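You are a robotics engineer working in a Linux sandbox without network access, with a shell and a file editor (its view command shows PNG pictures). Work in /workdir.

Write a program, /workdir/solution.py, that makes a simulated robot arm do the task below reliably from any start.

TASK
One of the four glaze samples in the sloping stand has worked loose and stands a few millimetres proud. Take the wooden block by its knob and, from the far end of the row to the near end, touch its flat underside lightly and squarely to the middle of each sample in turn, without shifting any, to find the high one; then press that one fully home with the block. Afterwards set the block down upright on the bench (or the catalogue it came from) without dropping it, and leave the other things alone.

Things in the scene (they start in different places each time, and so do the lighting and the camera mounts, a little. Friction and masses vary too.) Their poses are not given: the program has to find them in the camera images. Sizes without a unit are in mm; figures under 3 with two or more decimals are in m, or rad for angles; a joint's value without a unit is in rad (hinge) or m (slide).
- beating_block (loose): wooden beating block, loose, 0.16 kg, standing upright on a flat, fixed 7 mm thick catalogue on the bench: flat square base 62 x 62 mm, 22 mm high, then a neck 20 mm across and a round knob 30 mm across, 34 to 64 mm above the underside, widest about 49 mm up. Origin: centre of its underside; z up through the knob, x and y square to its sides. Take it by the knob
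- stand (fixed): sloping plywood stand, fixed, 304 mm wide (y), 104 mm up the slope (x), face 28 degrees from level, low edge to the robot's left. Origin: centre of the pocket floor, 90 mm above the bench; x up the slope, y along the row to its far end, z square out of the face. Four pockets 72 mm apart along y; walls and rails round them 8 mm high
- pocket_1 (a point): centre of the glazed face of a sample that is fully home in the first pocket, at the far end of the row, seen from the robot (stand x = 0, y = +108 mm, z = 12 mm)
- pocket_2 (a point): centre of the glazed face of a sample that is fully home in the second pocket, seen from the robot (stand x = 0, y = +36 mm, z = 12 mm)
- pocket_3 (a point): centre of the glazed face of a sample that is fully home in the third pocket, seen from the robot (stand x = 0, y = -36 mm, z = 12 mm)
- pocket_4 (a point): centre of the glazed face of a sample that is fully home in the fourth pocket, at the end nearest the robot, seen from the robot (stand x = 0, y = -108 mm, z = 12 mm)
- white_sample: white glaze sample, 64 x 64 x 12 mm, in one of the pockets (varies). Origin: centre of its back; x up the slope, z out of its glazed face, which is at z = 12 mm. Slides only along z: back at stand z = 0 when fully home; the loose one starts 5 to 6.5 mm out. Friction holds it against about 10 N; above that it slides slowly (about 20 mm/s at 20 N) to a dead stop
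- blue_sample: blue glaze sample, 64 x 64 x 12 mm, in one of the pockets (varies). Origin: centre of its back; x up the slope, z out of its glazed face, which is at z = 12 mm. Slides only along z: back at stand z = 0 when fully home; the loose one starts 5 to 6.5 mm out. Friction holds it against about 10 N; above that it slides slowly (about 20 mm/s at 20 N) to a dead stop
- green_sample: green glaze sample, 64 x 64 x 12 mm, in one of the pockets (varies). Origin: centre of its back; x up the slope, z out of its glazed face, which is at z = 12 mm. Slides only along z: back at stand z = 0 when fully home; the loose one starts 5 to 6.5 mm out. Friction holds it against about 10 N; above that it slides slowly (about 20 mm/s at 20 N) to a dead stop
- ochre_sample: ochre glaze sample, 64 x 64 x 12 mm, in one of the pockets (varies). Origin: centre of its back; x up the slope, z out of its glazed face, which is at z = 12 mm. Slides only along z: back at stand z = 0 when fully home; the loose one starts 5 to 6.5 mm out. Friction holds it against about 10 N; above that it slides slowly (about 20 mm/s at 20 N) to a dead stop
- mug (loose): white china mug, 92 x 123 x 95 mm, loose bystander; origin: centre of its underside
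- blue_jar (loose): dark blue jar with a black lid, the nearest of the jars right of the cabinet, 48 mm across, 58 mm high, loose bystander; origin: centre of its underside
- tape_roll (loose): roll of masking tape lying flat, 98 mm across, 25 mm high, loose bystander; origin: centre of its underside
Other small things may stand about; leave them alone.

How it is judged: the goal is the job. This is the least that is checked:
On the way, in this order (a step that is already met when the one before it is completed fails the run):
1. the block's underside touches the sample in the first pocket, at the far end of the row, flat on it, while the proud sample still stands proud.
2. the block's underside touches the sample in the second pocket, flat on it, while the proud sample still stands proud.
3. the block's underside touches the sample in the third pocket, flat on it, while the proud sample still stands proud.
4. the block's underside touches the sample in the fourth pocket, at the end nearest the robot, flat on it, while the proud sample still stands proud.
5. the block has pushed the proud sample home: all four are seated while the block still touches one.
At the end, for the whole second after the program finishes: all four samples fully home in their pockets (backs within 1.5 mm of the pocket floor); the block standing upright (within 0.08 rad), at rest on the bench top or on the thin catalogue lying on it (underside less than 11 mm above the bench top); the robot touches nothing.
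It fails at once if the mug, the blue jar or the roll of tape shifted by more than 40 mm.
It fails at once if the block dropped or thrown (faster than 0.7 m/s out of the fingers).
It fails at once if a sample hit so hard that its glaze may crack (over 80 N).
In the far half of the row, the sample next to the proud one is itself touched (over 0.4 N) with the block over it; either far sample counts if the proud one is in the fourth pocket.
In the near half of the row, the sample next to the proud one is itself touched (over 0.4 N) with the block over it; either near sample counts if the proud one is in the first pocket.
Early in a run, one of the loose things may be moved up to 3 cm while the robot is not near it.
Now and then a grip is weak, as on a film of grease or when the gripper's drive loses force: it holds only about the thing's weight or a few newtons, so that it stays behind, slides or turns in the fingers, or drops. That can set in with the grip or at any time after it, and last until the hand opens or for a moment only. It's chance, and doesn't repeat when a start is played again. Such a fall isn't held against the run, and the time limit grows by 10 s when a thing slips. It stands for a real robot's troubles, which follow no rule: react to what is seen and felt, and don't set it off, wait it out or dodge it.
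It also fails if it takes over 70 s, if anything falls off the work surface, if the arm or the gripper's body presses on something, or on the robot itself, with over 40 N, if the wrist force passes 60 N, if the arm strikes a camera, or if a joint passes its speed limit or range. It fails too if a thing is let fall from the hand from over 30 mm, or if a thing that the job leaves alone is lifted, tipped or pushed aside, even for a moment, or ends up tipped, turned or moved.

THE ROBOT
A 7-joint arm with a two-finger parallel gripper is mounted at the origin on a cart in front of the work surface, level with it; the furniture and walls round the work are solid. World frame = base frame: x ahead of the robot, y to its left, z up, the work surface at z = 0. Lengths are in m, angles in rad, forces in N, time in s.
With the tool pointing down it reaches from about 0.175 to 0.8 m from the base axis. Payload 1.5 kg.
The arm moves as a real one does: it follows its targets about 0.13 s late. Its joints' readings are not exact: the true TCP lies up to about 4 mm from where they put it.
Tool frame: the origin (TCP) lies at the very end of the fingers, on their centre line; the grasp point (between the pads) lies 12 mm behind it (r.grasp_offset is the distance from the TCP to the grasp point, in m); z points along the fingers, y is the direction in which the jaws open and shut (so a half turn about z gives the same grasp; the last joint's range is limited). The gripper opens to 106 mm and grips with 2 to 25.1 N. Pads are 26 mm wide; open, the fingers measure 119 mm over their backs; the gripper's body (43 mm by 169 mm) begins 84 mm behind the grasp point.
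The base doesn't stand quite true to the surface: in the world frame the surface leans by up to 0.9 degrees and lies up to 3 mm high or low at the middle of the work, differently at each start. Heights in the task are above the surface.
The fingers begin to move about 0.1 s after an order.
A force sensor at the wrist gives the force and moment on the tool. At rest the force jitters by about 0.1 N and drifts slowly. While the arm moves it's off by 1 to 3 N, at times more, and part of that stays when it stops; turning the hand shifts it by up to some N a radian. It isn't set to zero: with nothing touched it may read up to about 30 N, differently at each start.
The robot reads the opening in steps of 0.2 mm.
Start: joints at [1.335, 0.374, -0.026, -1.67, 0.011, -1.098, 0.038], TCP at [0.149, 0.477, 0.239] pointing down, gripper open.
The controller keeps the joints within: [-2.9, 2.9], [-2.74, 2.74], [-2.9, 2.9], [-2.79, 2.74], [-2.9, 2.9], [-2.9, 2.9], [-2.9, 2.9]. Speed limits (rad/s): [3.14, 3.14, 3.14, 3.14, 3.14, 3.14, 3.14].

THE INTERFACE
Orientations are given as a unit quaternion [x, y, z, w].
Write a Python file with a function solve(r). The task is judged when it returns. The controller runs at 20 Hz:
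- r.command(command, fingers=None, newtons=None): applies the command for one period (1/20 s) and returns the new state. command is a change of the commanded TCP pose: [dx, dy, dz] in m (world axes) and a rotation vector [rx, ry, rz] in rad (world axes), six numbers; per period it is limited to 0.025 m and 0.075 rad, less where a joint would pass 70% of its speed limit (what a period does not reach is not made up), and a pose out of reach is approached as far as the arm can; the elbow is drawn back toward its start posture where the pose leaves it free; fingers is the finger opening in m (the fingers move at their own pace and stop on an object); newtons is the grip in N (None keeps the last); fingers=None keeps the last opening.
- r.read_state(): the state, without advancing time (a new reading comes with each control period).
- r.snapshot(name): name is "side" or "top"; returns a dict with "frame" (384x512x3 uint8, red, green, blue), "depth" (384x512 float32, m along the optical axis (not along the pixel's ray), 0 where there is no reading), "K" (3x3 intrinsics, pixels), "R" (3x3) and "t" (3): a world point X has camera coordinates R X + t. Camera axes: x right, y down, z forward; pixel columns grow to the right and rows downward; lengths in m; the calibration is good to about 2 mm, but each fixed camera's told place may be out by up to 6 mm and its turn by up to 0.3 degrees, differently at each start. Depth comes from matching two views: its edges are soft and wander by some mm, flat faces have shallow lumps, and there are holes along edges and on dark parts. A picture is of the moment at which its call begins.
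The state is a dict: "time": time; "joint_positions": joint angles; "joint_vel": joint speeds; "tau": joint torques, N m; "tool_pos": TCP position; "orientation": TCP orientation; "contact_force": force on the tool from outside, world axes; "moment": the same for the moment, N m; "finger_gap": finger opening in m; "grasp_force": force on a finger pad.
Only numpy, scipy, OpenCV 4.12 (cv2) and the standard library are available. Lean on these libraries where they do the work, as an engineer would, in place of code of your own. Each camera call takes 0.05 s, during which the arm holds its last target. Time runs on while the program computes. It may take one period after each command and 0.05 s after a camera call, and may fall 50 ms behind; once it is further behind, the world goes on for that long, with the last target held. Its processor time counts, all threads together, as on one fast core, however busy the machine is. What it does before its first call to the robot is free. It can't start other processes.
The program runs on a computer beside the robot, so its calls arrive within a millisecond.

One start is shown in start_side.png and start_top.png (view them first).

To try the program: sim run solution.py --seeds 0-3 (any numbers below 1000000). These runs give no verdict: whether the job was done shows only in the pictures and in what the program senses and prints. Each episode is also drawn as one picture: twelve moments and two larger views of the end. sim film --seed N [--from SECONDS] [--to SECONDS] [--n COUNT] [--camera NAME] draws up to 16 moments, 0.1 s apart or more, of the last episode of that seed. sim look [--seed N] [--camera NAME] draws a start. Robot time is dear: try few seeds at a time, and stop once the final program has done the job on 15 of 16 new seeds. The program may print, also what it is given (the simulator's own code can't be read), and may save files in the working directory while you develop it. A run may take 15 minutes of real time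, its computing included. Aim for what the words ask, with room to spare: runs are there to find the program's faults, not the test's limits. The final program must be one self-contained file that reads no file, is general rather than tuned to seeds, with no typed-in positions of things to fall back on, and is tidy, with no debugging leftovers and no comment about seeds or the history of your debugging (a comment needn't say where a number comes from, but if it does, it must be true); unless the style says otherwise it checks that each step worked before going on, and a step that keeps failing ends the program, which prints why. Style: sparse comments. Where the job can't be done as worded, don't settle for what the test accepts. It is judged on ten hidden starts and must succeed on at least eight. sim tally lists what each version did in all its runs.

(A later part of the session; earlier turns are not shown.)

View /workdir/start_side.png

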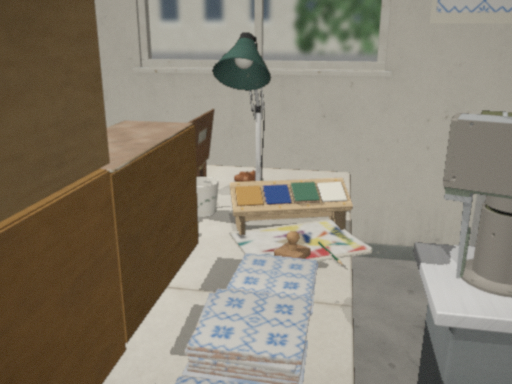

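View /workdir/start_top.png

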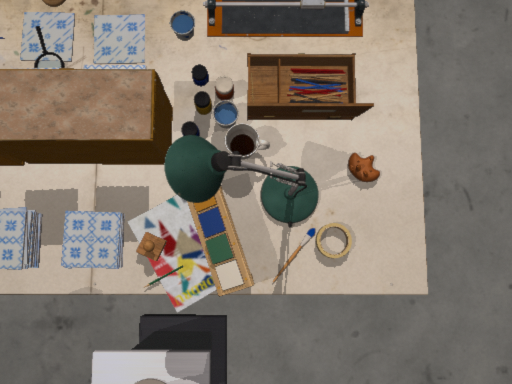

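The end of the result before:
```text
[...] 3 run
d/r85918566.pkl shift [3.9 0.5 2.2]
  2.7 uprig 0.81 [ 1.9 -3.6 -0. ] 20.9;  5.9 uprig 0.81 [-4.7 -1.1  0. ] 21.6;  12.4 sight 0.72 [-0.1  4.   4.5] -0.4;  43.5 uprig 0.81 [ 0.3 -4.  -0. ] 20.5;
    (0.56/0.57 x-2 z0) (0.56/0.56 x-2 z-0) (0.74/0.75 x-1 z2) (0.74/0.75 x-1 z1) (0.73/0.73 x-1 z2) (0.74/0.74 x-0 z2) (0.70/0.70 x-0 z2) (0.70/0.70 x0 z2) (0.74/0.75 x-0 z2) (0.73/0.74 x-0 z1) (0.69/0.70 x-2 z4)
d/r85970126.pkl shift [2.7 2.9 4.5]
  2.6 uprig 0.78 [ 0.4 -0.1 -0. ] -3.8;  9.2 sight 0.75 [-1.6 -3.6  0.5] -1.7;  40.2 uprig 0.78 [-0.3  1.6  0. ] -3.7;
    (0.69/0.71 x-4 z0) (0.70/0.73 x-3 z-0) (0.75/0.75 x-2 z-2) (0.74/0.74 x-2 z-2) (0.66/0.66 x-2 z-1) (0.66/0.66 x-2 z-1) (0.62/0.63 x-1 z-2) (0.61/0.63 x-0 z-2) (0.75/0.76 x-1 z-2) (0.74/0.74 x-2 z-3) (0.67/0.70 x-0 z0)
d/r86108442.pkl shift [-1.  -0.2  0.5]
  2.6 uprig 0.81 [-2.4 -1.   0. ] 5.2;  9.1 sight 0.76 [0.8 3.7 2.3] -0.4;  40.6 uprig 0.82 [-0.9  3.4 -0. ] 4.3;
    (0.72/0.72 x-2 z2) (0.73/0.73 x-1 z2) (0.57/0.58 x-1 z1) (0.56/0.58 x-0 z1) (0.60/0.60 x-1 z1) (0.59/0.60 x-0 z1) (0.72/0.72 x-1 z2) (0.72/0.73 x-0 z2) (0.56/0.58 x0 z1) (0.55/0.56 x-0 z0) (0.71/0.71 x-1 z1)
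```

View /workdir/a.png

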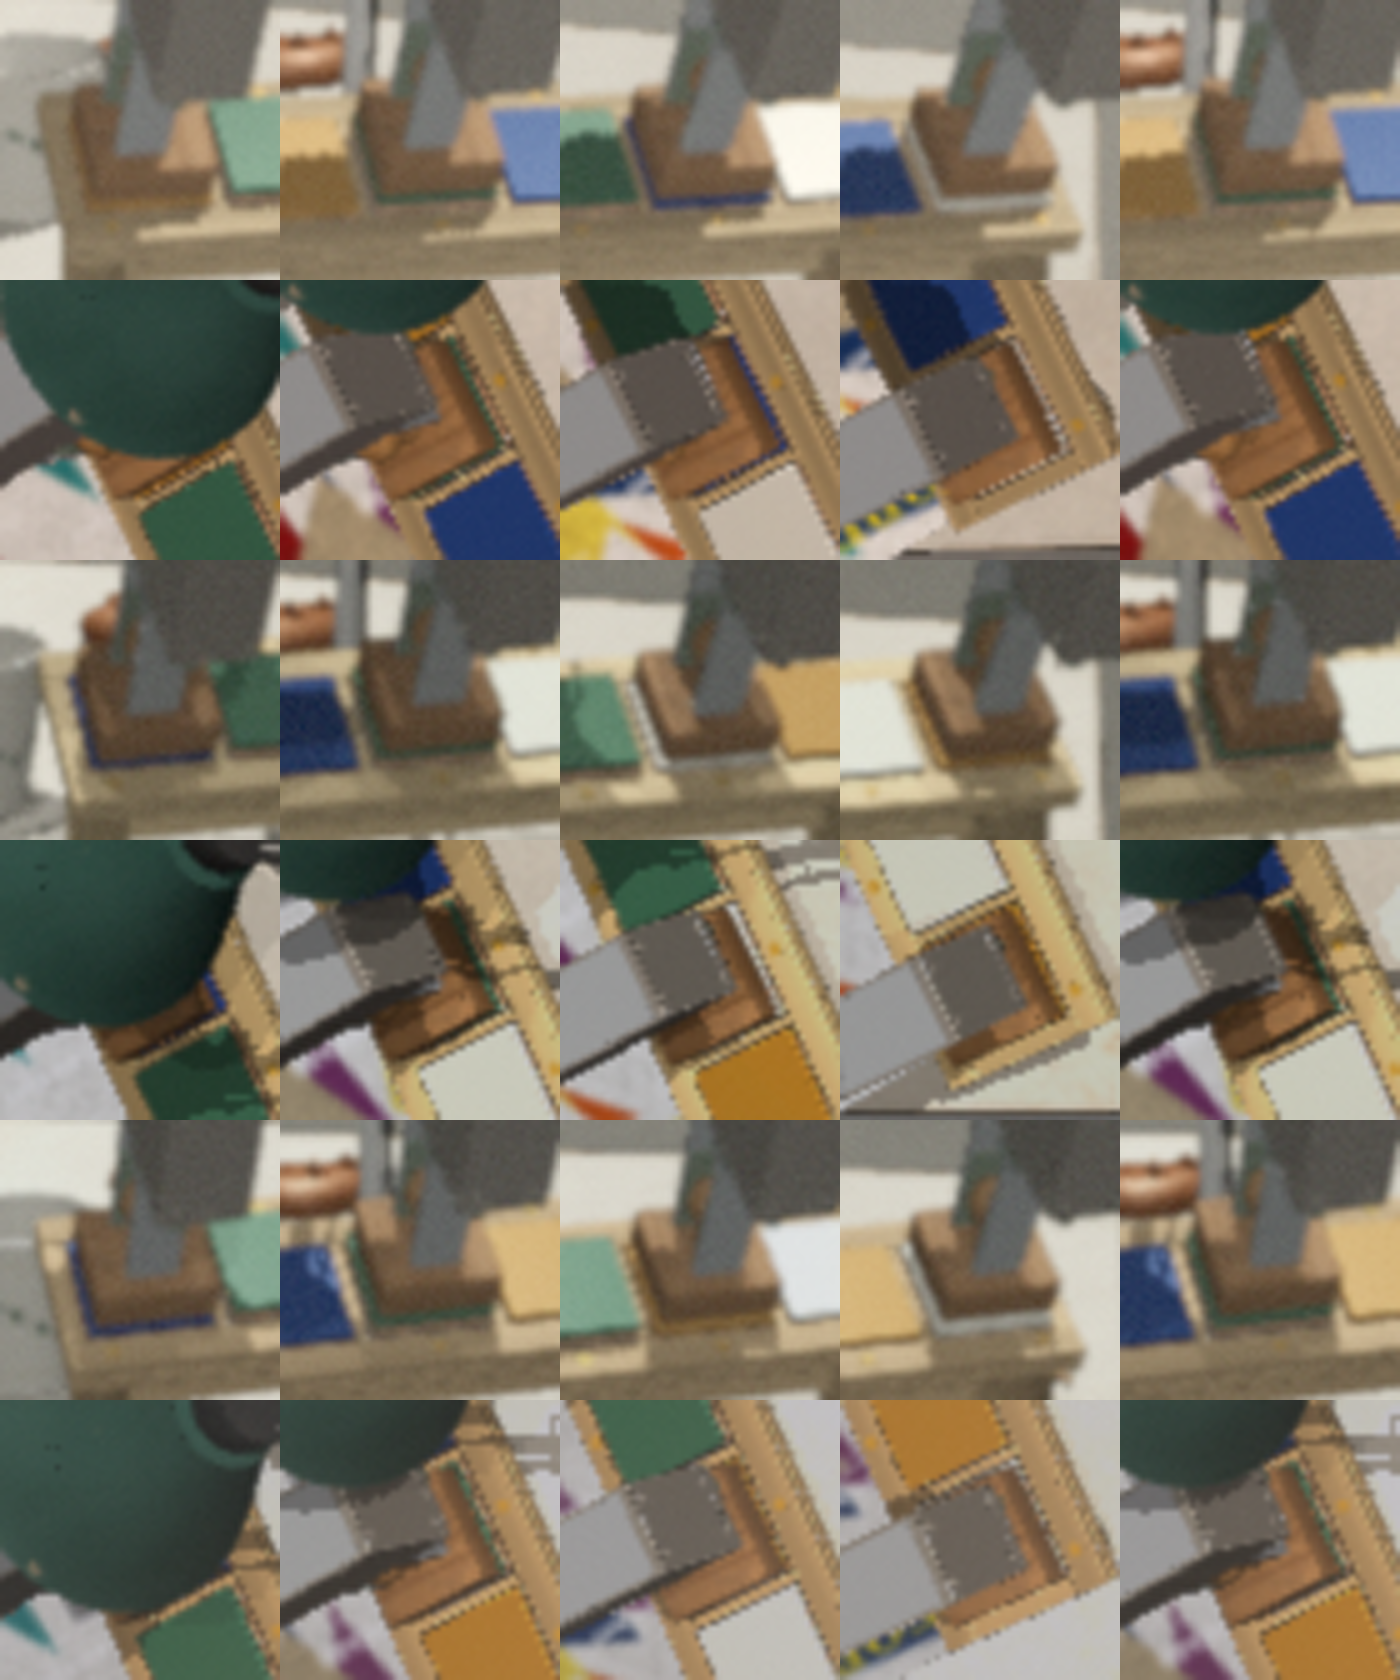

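```bash
cd /workdir; sed -n '1,/^class Arm/p' solution.py; awk 'length>120' solution.py; sim run solution.py --seeds 100-107
```

```text
"""Feel four glaze samples with a wooden block and press the proud one home."""
from collections import deque
from itertools import permutations, product

import cv2
import numpy as np
from scipy import ndimage
from scipy.optimize import differential_evolution
from scipy.spatial import cKDTree
from scipy.spatial.transform import Rotation as Rot

SLOPE = np.radians(28)
STAND_HEIGHT = 0.090
POCKETS = np.array([0.108, 0.036, -0.036, -0.108])
FACE, RAIL, SAMPLE_HALF, PROUD = 0.012, 0.008, 0.032, 0.0058
BASE_HALF, BASE_TOP = 0.031, 0.022
KNOB_Z, KNOB_R = 0.049, 0.015
CATALOGUE = 0.007
EDGE_R, BLUR = 0.004, 0.002  # the base looks this much rounded and shrunk in the pictures

PERIOD = 0.05
HOVER = 0.020
OPENING, GRIP = 0.056, 25.0
TOUCH_FORCE, SEAT_FORCE, PRESS_FORCE = 2.8, 5.0, 23.0

CELL, MAP_CORNER, MAP_SHAPE = 0.004, np.array([0.15, -0.6]), (170, 300)
X, Y, Z = np.eye(3)
FLIP = np.diag([1.0, -1.0, -1.0])


class Failure(Exception):
    """The job cannot go on."""


class Retry(Failure):
    """A step went wrong in a way that a fresh grasp may mend."""


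def unit(v):
    return v / (np.linalg.norm(v, axis=-1, keepdims=True) + 1e-12)


def turn(vector):
    return Rot.from_rotvec(vector).as_matrix()


def rotvec(matrix):
    return Rot.from_matrix(matrix).as_rotvec()


def height(points, plane):
    return points[..., 2] - points[..., :2] @ plane[:2] - plane[2]


def on_plane(plane, xy, lift, yaw):
    return np.array([*xy, plane @ [*xy, 1] + lift]), turn([plane[1], -plane[0], 0]) @ turn(yaw * Z)


# Edge models: rows of (point, tangent) in the thing's own frame, as seen from eye.
# Outlines run anticlockwise.

def segment(mid, half, n):
    return np.hstack([mid + np.linspace(-0.85, 0.85, n)[:, None] * half, np.tile(unit(half), (n, 1))])


def rectangle(mid, u, v, n):
    return np.vstack([segment(mid + a, b, n) for a, b in ((u, v), (-u, v), (v, u), (-v, u))])


def stand_edges(eye):
    faces = [rectangle(y * Y + (FACE - 0.001) * Z, SAMPLE_HALF * X, SAMPLE_HALF * Y, 8) for y in POCKETS]
    return np.vstack(faces + [rectangle(RAIL * Z, 0.052 * X, 0.152 * Y, 14)])


def base_outline(eye):
    half = np.array([BASE_HALF, BASE_HALF, BASE_TOP / 2])
    edges = []
    for front, back in permutations((X, -X, Y, -Y, Z, -Z), 2):
        if front @ back == 0 and eye @ front > 0 >= eye @ back:
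            along = np.cross(front, back)
            mid = half * Z + (front + back) * (half - EDGE_R) + (EDGE_R - BLUR) * unit(np.cross(along, eye))
            edges.append(segment(mid, along * half, 4 if along[2] else 14))
    return np.vstack(edges)


def hide(edges, eye, balls):
    for centre, radius in balls:
        edges = edges[np.linalg.norm(np.cross(edges[:, :3] - centre, unit(eye)), axis=1) > radius]
    return edges


def block_outline(eye):
    ray = unit(eye)
    u = unit(np.cross(ray, Z))
    a = np.linspace(0, 2 * np.pi, 28, endpoint=False)[:, None]
    rim = np.cos(a) * u + np.sin(a) * np.cross(ray, u)
    knob = np.hstack([KNOB_Z * Z + KNOB_R * rim, np.cross(ray, rim)])[rim[:, 2] > -0.65]
    return np.vstack([hide(knob, eye, [(BASE_TOP / 2 * Z, 0.034)]),
                      hide(base_outline(eye), eye, [(KNOB_Z * Z, KNOB_R), (0.03 * Z, 0.012)])])


def held_outline(eye):
    fingers = [(y * Y + z * Z, 0.019) for y in (-0.017, 0.017) for z in (0.04, 0.052, 0.064, 0.08)]
    body = [(y * Y + 0.145 * Z, 0.032) for y in (-0.065, -0.04, 0.04, 0.065)]
    return hide(base_outline(eye), eye, fingers + body)


class View:
    """A few averaged pictures from one camera, with the scene moved by shift."""

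    def __init__(self, shots, shift=0 * Z, wood=None):
        self.K, self.R, t = (np.array(shots[0][k], float) for k in "KRt")
        self.eye = shift - self.R.T @ t
        rgb = np.mean([s["frame"] for s in shots], axis=0, dtype=np.float32)
        self.tone = cv2.GaussianBlur(np.log(rgb + 20), (0, 0), 0.6)
        self.hue = np.diff(np.log(cv2.GaussianBlur(rgb, (0, 0), 0.5) + 3), axis=2)
        if wood is not None:
            self.wooden = cv2.GaussianBlur(np.exp(-((self.hue - wood) ** 2).sum(2) / (0.2 * wood @ wood)), (0, 0), 0.9)
        depths = np.array([s["depth"] for s in shots])
        count = (depths > 0).sum(0)
        self.valid = count > len(shots) / 2
        self.depth = np.where(self.valid, depths.sum(0) / np.maximum(count, 1), 0)

    def cloud(self, mask=True):
        v, u = np.nonzero(self.valid & mask)
        rays = np.c_[u, v, np.ones_like(u)] @ (np.linalg.inv(self.K).T @ self.R)
        return self.eye + rays * self.depth[v, u, None]

    def project(self, points):
        p = (points - self.eye) @ (self.K @ self.R).T
        return p[..., :2] / p[..., 2:]

    def bench_plane(self):
        """Coefficients of z = a x + b y + c."""
        p = self.cloud()[::3]
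        p = p[(abs(p[:, 2]) < 0.03) & (p[:, 0] > 0.25) & (np.hypot(p[:, 0], p[:, 1]) < 0.95)]
        A = np.c_[p[:, :2], np.ones(len(p))]
        plane = np.array([0, 0, np.median(p[:, 2])])
        for band in (0.015, 0.008, 0.005, 0.004, 0.004, 0.003, 0.003):
            near = abs(height(p, plane)) < band
            plane = np.linalg.lstsq(A[near], p[near, 2], rcond=None)[0]
        return plane

    def relief(self, plane):
        p = self.cloud()
        ij = np.round((p[:, :2] - MAP_CORNER) / CELL).astype(int)
        keep = ((ij >= 0) & (ij < MAP_SHAPE)).all(1) & (p[:, 2] < 0.16)
        relief = np.zeros(MAP_SHAPE, np.float32)
        np.maximum.at(relief, tuple(ij[keep].T), height(p[keep], plane))
        return cv2.morphologyEx(relief, cv2.MORPH_CLOSE, np.ones((3, 3)))

    def block_hue(self, pos, rot):
        spots = np.array(list(product(np.linspace(-0.022, 0.022, 7), np.linspace(-0.022, 0.022, 7), [BASE_TOP])))
        u, v = np.round(self.project(spots @ rot.T + pos)).astype(int).T
        return np.median(self.hue[v, u], axis=0)

    def visible(self, model, pos, rot):
        edges = model(rot.T @ (self.eye - pos))
        world = edges[:, :3] @ rot.T + pos
        seen = ndimage.map_coordinates(self.depth, self.project(world).T[::-1], order=0)
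        return edges[(seen == 0) | (seen > (world - self.eye) @ self.R[2] - 0.06)]

    def steps(self, image, pixels, edges, pos, rot):
        """Change of the image across the edges, for each of a batch of poses."""
        back = np.swapaxes(rot, -1, -2)
        world = edges[:, :3] @ back + pos[:, None]
        uv = self.project(world)
        inward = unit(self.project(world + 1e-3 * edges[:, 3:] @ back) - uv)[..., ::-1] * (pixels, -pixels)
        a, b = (cv2.remap(image, at.astype(np.float32), None, cv2.INTER_LINEAR) for at in (uv + inward, uv - inward))
        return a - b

    def score(self, model, edges, pos, rot):
        if model is not stand_edges:
            return self.steps(self.wooden, 1.6, edges, pos, rot)
        contrast = np.linalg.norm(self.steps(self.tone, 1.0, edges, pos, rot), axis=-1)
        return contrast / (contrast + 0.35)


def fit(views, model, pos, rot, shifts, turns=(), pivot=0 * Z):
    """Pose and score of the best edge match within plus or minus the given shifts and turns."""
    shifts, turns = np.reshape(shifts, (-1, 3)), np.reshape(turns, (-1, 3))
    seen = [(v, e) for v in views for e in [v.visible(model, pos, rot)] if len(e) > 8]
    if not seen:
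        return pos, rot, 0.0

    def poses(q):
        rots = turn(q[len(shifts):].T @ turns) @ rot
        return pos + q[:len(shifts)].T @ shifts + (rot - rots) @ pivot, rots

    def cost(q):
        batch = poses(q)
        return -np.hstack([v.score(model, e, *batch) for v, e in seen]).mean(1)

    size = len(shifts) + len(turns)
    best = differential_evolution(cost, [(-1, 1)] * size, x0=np.zeros(size), popsize=20, maxiter=40, tol=0.003,
                                  recombination=0.9, seed=0, polish=False, vectorized=True, updating="deferred")
    p, rots = poses(best.x[:, None])
    return p[0], rots[0], -best.fun


def match_relief(relief, template, mask):
    """RMS height error and place of the best match."""
    error = cv2.matchTemplate(relief, template.astype(np.float32), cv2.TM_SQDIFF, mask=mask.astype(np.float32))
    least, _, at, _ = cv2.minMaxLoc(error)
    return np.sqrt(abs(least) / mask.sum()), MAP_CORNER + CELL * (at[::-1] + np.array(template.shape) // 2)


def rough_stand(relief):
    grid = CELL * np.dstack(np.mgrid[-42:43, -36:37])
    matches = []
    for yaw in np.radians(np.arange(-135, -44, 3)):
        x, y = np.moveaxis(grid @ turn(yaw * Z)[:2, :2], -1, 0)
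        face = (abs(x) < 0.052 * np.cos(SLOPE)) & (abs(y) < 0.152)
        template = face * (STAND_HEIGHT + FACE + x * np.tan(SLOPE))
        matches.append((*match_relief(relief, template, ndimage.binary_dilation(face, iterations=4)), yaw))
    return min(matches, key=lambda m: m[0])[1:]


def rough_block(relief):
    radius = CELL * np.hypot(*np.mgrid[-13:14, -13:14])
    template = np.interp(radius, [0.008, 0.022, 0.032, 0.042], [0.068, 0.031, 0.027, 0.008])
    return match_relief(relief, template, radius < 0.055)


def upright_block(top, plane):
    _, xy = rough_block(top.relief(plane))
    return fit([top], block_outline, *on_plane(plane, xy, CATALOGUE, 0), [0.012 * X, 0.012 * Y], [0.85 * Z])


class Scene:
    """The bench, the stand and the two cameras, registered to each other on the stand."""

    def __init__(self, r):
        self.r = r
        shots = {name: [r.snapshot(name) for _ in range(3)] for name in ("top", "side")}
        top, side = View(shots["top"]), View(shots["side"])
        top_plane, side_plane = top.bench_plane(), side.bench_plane()
        self.plane = (top_plane + side_plane) / 2
        xy, yaw = rough_stand(np.maximum(top.relief(top_plane), side.relief(side_plane)))
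        rot = on_plane(self.plane, xy, 0, yaw)[1] @ turn(-SLOPE * Y)
        a = on_plane(top_plane, xy, STAND_HEIGHT, 0)[0]
        a, self.rot, top_score = max((fit([top], stand_edges, a, turn(t * Z) @ rot, [0.022 * X, 0.018 * Y], [0.06 * Z])
                                      for t in (-0.08, 0, 0.08)), key=lambda f: f[2])
        b = on_plane(side_plane, a[:2], STAND_HEIGHT, 0)[0]
        b, _, side_score = max((fit([side], stand_edges, b + x * X, self.rot, [0.008 * X, 0.025 * Y])
                                for x in (-0.01, 0, 0.01)), key=lambda f: f[2])
        if min(top_score, side_score) < 0.3:
            raise Failure("the stand was not found")
        self.pos = a + (b - a) * (0.5, 0.25, 0.5)  # the side camera judges y poorly
        self.normal = self.rot[:, 2]
        self.square = self.rot @ turn(np.pi / 2 * Z)
        self.shift = {"top": self.pos - a, "side": self.pos - b}
        views = {name: View(shots[name], self.shift[name]) for name in shots}
        error, xy = rough_block(views["top"].relief(self.plane))
        if error > 0.013:
            raise Failure("the block was not found")
        self.block = on_plane(self.plane, xy, CATALOGUE, 0)
        self.wood = {name: view.block_hue(*self.block) for name, view in views.items()}

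    def look(self, name, count=2):
        return View([self.r.snapshot(name) for _ in range(count)], self.shift[name], self.wood[name])

    def above(self, pocket, lift):
        return self.pos + self.rot @ [0, POCKETS[pocket], FACE + lift]

    def fallen_block(self):
        """Pose and score of a block left standing, lying on its side or sitting on the stand."""
        views = self.look("top"), self.look("side")
        points = views[0].cloud(views[0].wooden > 0.7)
        x, y, z = ((points - self.pos) @ self.rot).T
        of_stand = (abs(x - 0.01) < 0.072) & (abs(y) < 0.165) & (z < 0.026)
        points = points[~of_stand & (np.hypot(x, y) < 0.28) & (abs(height(points, self.plane) - 0.095) < 0.08)]
        if len(points) < 40:
            raise Retry("the block was not seen")
        spot = np.median(points[max(cKDTree(points).query_ball_point(points[::5], 0.045), key=len)], axis=0)
        if height(spot, self.plane) > 0.075:
            guesses = [(spot - ((spot - self.pos) @ self.normal - FACE) * self.normal, self.square, self.square)]
        else:
            pos, level = on_plane(self.plane, spot[:2], CATALOGUE, 0)
            sides = [level @ turn(yaw * Z) @ turn(np.pi / 2 * Y) for yaw in np.arange(4) * np.pi / 2]
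            guesses = [(pos, level, level)] + [(pos + BASE_HALF * Z - 0.025 * s[:, 2], s, level) for s in sides]
        pos, rot, score = max((fit(views, block_outline, pos, rot, ground.T * [[0.018], [0.018], [0.007]],
                                   [0.85 * ground[:, 2]], 0.025 * Z) for pos, rot, ground in guesses),
                              key=lambda f: f[2])
        free = fit(views, block_outline, pos, rot, 0.008 * np.eye(3), 0.5 * np.eye(3), 0.025 * Z)
        return free if free[2] > 1.2 * score else (pos, rot, score)


class Arm:
seed 100: ran (41.28 s, 0.28 s of it while the program computed)
  peaks (forces smoothed over 0.04 s; joint_speed as a share of its limit): {'wrist_N': 23.05, 'joint_speed': 0.29}
  printed:
    sample 1 felt at 1.7 mm
    sample 2 felt at 8.2 mm
    sample 3 felt at 2.1 mm
    sample 4 felt at 2.2 mm
    sample 2 stood 6.3 mm proud, went in 6.5 mm
    done: the proud sample is home and the block is standing upright
seed 101: ran (44.16 s, 0.31 s of it while the program computed)
  peaks (forces smoothed over 0.04 s; joint_speed as a share of its limit): {'wrist_N': 20.36, 'joint_speed': 0.37}
  printed:
    sample 1 felt at 4.9 mm
    sample 2 felt at -0.1 mm
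    sample 3 felt at 0.2 mm
    sample 4 felt at 0.5 mm
    sample 1 stood 5.4 mm proud, went in 5.7 mm
    done: the proud sample is home and the block is standing upright
seed 102: ran (46.0 s, 0.25 s of it while the program computed)
  peaks (forces smoothed over 0.04 s; joint_speed as a share of its limit): {'wrist_N': 20.65, 'joint_speed': 0.25}
  printed:
    sample 1 felt at -1.1 mm
    sample 2 felt at -1.0 mm
    sample 3 felt at 4.1 mm
    sample 4 felt at -0.9 mm
    sample 3 stood 5.1 mm proud, went in 5.4 mm
    done: the proud sample is home and the block is standing upright
seed 103: ran (44.63 s, 0.28 s of it while the program computed)
  peaks (forces smoothed over 0.04 s; joint_speed as a share of its limit): {'wrist_N': 23.5, 'joint_speed': 0.26}
  printed:
    sample 1 felt at -3.6 mm
    sample 2 felt at 2.4 mm
    sample 3 felt at -2.7 mm
    sample 4 felt at -2.3 mm
    sample 2 stood 5.5 mm proud, went in 5.8 mm
    done: the proud sample is home and the block is standing upright
seed 104: ran (45.28 s, 0.38 s of it while the program computed)
  peaks (forces smoothed over 0.04 s; joint_speed as a share of its limit): {'wrist_N': 21.24, 'joint_speed': 0.34}
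  printed:
    sample 1 felt at 4.0 mm
    sample 2 felt at -1.2 mm
    sample 3 felt at -1.2 mm
    sample 4 felt at -1.3 mm
    sample 1 stood 5.1 mm proud, went in 5.3 mm
    done: the proud sample is home and the block is standing upright
seed 105: ran (45.98 s, 0.33 s of it while the program computed)
  peaks (forces smoothed over 0.04 s; joint_speed as a share of its limit): {'wrist_N': 23.23, 'joint_speed': 0.32}
  printed:
    sample 1 felt at -0.4 mm
    sample 2 felt at -0.6 mm
    sample 3 felt at -0.9 mm
    sample 4 felt at 4.4 mm
    sample 4 stood 5.6 mm proud, went in 5.9 mm
    done: the proud sample is home and the block is standing upright
seed 106: ran (46.13 s, 0.33 s of it while the program computed)
  peaks (forces smoothed over 0.04 s; joint_speed as a share of its limit): {'wrist_N': 21.03, 'joint_speed': 0.35}
  printed:
    at 3.6 s: the block has been moved
    sample 1 felt at 5.9 mm
    sample 2 felt at 0.7 mm
    sample 3 felt at 0.6 mm
    sample 4 felt at 0.6 mm
    sample 1 stood 5.2 mm proud, went in 5.4 mm
    done: the proud sample is home and the block is standing upright
seed 107: ran (41.81 s, 0.31 s of it while the program computed)
  peaks (forces smoothed over 0.04 s; joint_speed as a share of its limit): {'wrist_N': 23.08, 'joint_speed': 0.24}
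  printed:
    sample 1 felt at 0.2 mm
    sample 2 felt at 6.1 mm
    sample 3 felt at 1.3 mm
    sample 4 felt at 1.9 mm
    sample 2 stood 5.3 mm proud, went in 5.7 mm
    done: the proud sample is home and the block is standing upright
seed 100 drawn, picture: /workdir/pics/film_35_100.png
seed 101 drawn, picture: /workdir/pics/film_35_101.png
seed 102 drawn, picture: /workdir/pics/film_35_102.png
seed 103 drawn, picture: /workdir/pics/film_35_103.png
seed 104 drawn, picture: /workdir/pics/film_35_104.png
seed 105 drawn, picture: /workdir/pics/film_35_105.png
seed 106 drawn, picture: /workdir/pics/film_35_106.png
seed 107 drawn, picture: /workdir/pics/film_35_107.png
8 run
```

```bash
cd /workdir; sim run solution.py --seeds 108-115 | grep -v drawn; python3 -c "
import glob,cv2,numpy as np
I=[cv2.imread(glob.glob('pics/film_*_%d.png'%s)[0]) for s in range(100,116)]
T=[cv2.resize(i[860:1020,810:1050],None,fx=2,fy=2,interpolation=cv2.INTER_CUBIC) for i in I]
cv2.imwrite('a.png',np.vstack([np.hstack(T[k:k+4]) for k in range(0,16,4)]))"; sim tally | tail -8
```

View /workdir/a.png

```text
seed 108: ran (43.2 s, 0.35 s of it while the program computed)
  peaks (forces smoothed over 0.04 s; joint_speed as a share of its limit): {'wrist_N': 20.87, 'joint_speed': 0.58}
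  printed:
    sample 1 felt at 1.3 mm
    sample 2 felt at 1.5 mm
    sample 3 felt at 8.0 mm
    sample 4 felt at 1.8 mm
    sample 3 stood 6.3 mm proud, went in 6.6 mm
    done: the proud sample is home and the block is standing upright
seed 109: ran (39.88 s, 0.33 s of it while the program computed)
  peaks (forces smoothed over 0.04 s; joint_speed as a share of its limit): {'wrist_N': 23.62, 'joint_speed': 0.52}
  printed:
    sample 1 felt at 0.3 mm
    sample 2 felt at 6.9 mm
    sample 3 felt at 1.2 mm
    sample 4 felt at 1.6 mm
    sample 2 stood 6.2 mm proud, went in 6.4 mm
    done: the proud sample is home and the block is standing upright
seed 110: ran (41.63 s, 0.33 s of it while the program computed)
  peaks (forces smoothed over 0.04 s; joint_speed as a share of its limit): {'wrist_N': 23.94, 'joint_speed': 0.54}
  printed:
    sample 1 felt at -0.4 mm
    sample 2 felt at 6.0 mm
    sample 3 felt at -0.1 mm
    sample 4 felt at 0.0 mm
    sample 2 stood 6.2 mm proud, went in 6.5 mm
    done: the proud sample is home and the block is standing upright
seed 111: ran (42.69 s, 0.34 s of it while the program computed)
  peaks (forces smoothed over 0.04 s; joint_speed as a share of its limit): {'wrist_N': 23.5, 'joint_speed': 0.25}
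  printed:
    sample 1 felt at 2.2 mm
    sample 2 felt at 7.8 mm
    sample 3 felt at 2.0 mm
    sample 4 felt at 1.9 mm
    sample 2 stood 5.7 mm proud, went in 5.9 mm
    done: the proud sample is home and the block is standing upright
seed 112: ran (43.96 s, 0.36 s of it while the program computed)
  peaks (forces smoothed over 0.04 s; joint_speed as a share of its limit): {'wrist_N': 20.56, 'joint_speed': 0.45}
  printed:
    sample 1 felt at 4.2 mm
    sample 2 felt at -1.8 mm
    sample 3 felt at -1.6 mm
    sample 4 felt at -1.4 mm
    sample 1 stood 6.2 mm proud, went in 6.4 mm
    done: the proud sample is home and the block is standing upright
seed 113: ran (43.74 s, 0.29 s of it while the program computed)
  peaks (forces smoothed over 0.04 s; joint_speed as a share of its limit): {'wrist_N': 20.91, 'joint_speed': 0.42}
  printed:
    sample 1 felt at 0.8 mm
    sample 2 felt at 1.0 mm
    sample 3 felt at 6.5 mm
    sample 4 felt at 1.4 mm
    sample 3 stood 5.3 mm proud, went in 5.5 mm
    done: the proud sample is home and the block is standing upright
seed 114: ran (45.28 s, 0.33 s of it while the program computed)
  peaks (forces smoothed over 0.04 s; joint_speed as a share of its limit): {'wrist_N': 21.08, 'joint_speed': 0.25}
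  printed:
    sample 1 felt at 4.6 mm
    sample 2 felt at -0.7 mm
    sample 3 felt at -0.7 mm
    sample 4 felt at -0.8 mm
    sample 1 stood 5.2 mm proud, went in 5.4 mm
    done: the proud sample is home and the block is standing upright
seed 115: ran (41.4 s, 0.35 s of it while the program computed)
  peaks (forces smoothed over 0.04 s; joint_speed as a share of its limit): {'wrist_N': 23.54, 'joint_speed': 0.43}
  printed:
    sample 1 felt at 0.0 mm
    sample 2 felt at 5.5 mm
    sample 3 felt at 0.2 mm
    sample 4 felt at 0.4 mm
    sample 2 stood 5.4 mm proud, went in 5.6 mm
    done: the proud sample is home and the block is standing upright
8 run
version 7, inj3.py: 1 runs, on seeds 11; peak wrist force 20 N, highest fall 65 mm, largest shift of a thing to be left alone 0 mm
version 8, inj4.py: 1 runs, on seeds 12; peak wrist force 21 N, highest fall 6 mm, largest shift of a thing to be left alone 0 mm
version 9, inj2.py: 1 runs, on seeds 10; peak wrist force 23 N, highest fall 11 mm, largest shift of a thing to be left alone 0 mm
version 10, inj3.py: 1 runs, on seeds 12; peak wrist force 21 N, highest fall 50 mm, largest shift of a thing to be left alone 0 mm
version 11, inj4.py: 1 runs, on seeds 13; peak wrist force 8 N, highest fall 62 mm, largest shift of a thing to be left alone 0 mm
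version 12, inj4.py: 1 runs, on seeds 13; peak wrist force 23 N, highest fall 54 mm, largest shift of a thing to be left alone 0 mm
version 13, dev2.py: 3 runs, on seeds 14-16; peak wrist force 23 N, highest fall 0 mm, largest shift of a thing to be left alone 0 mm
version 14, solution.py as it stands: 16 runs, on seeds 100-115; peak wrist force 24 N, highest fall 0 mm, largest shift of a thing to be left alone 0 mm
```

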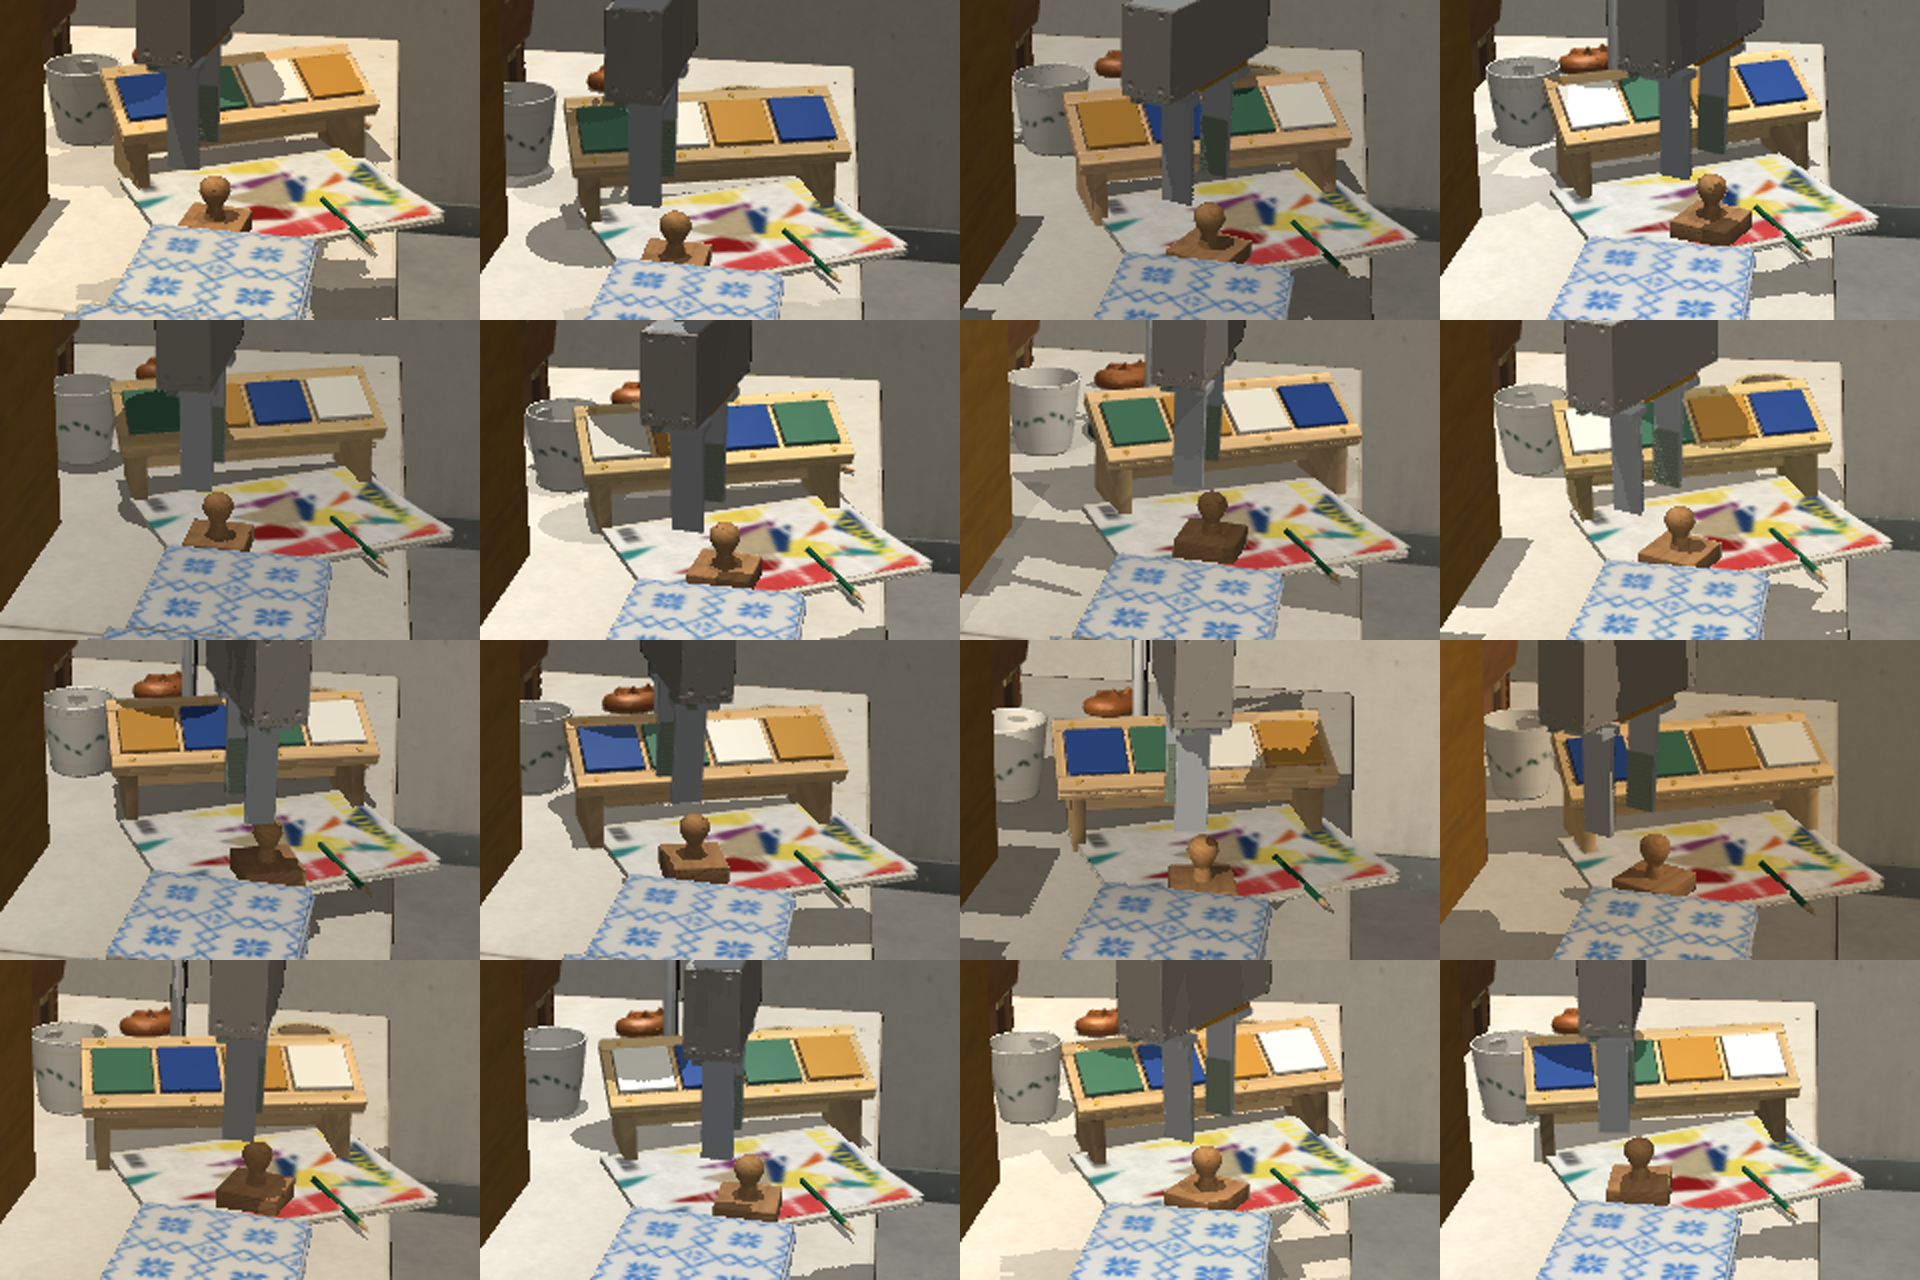

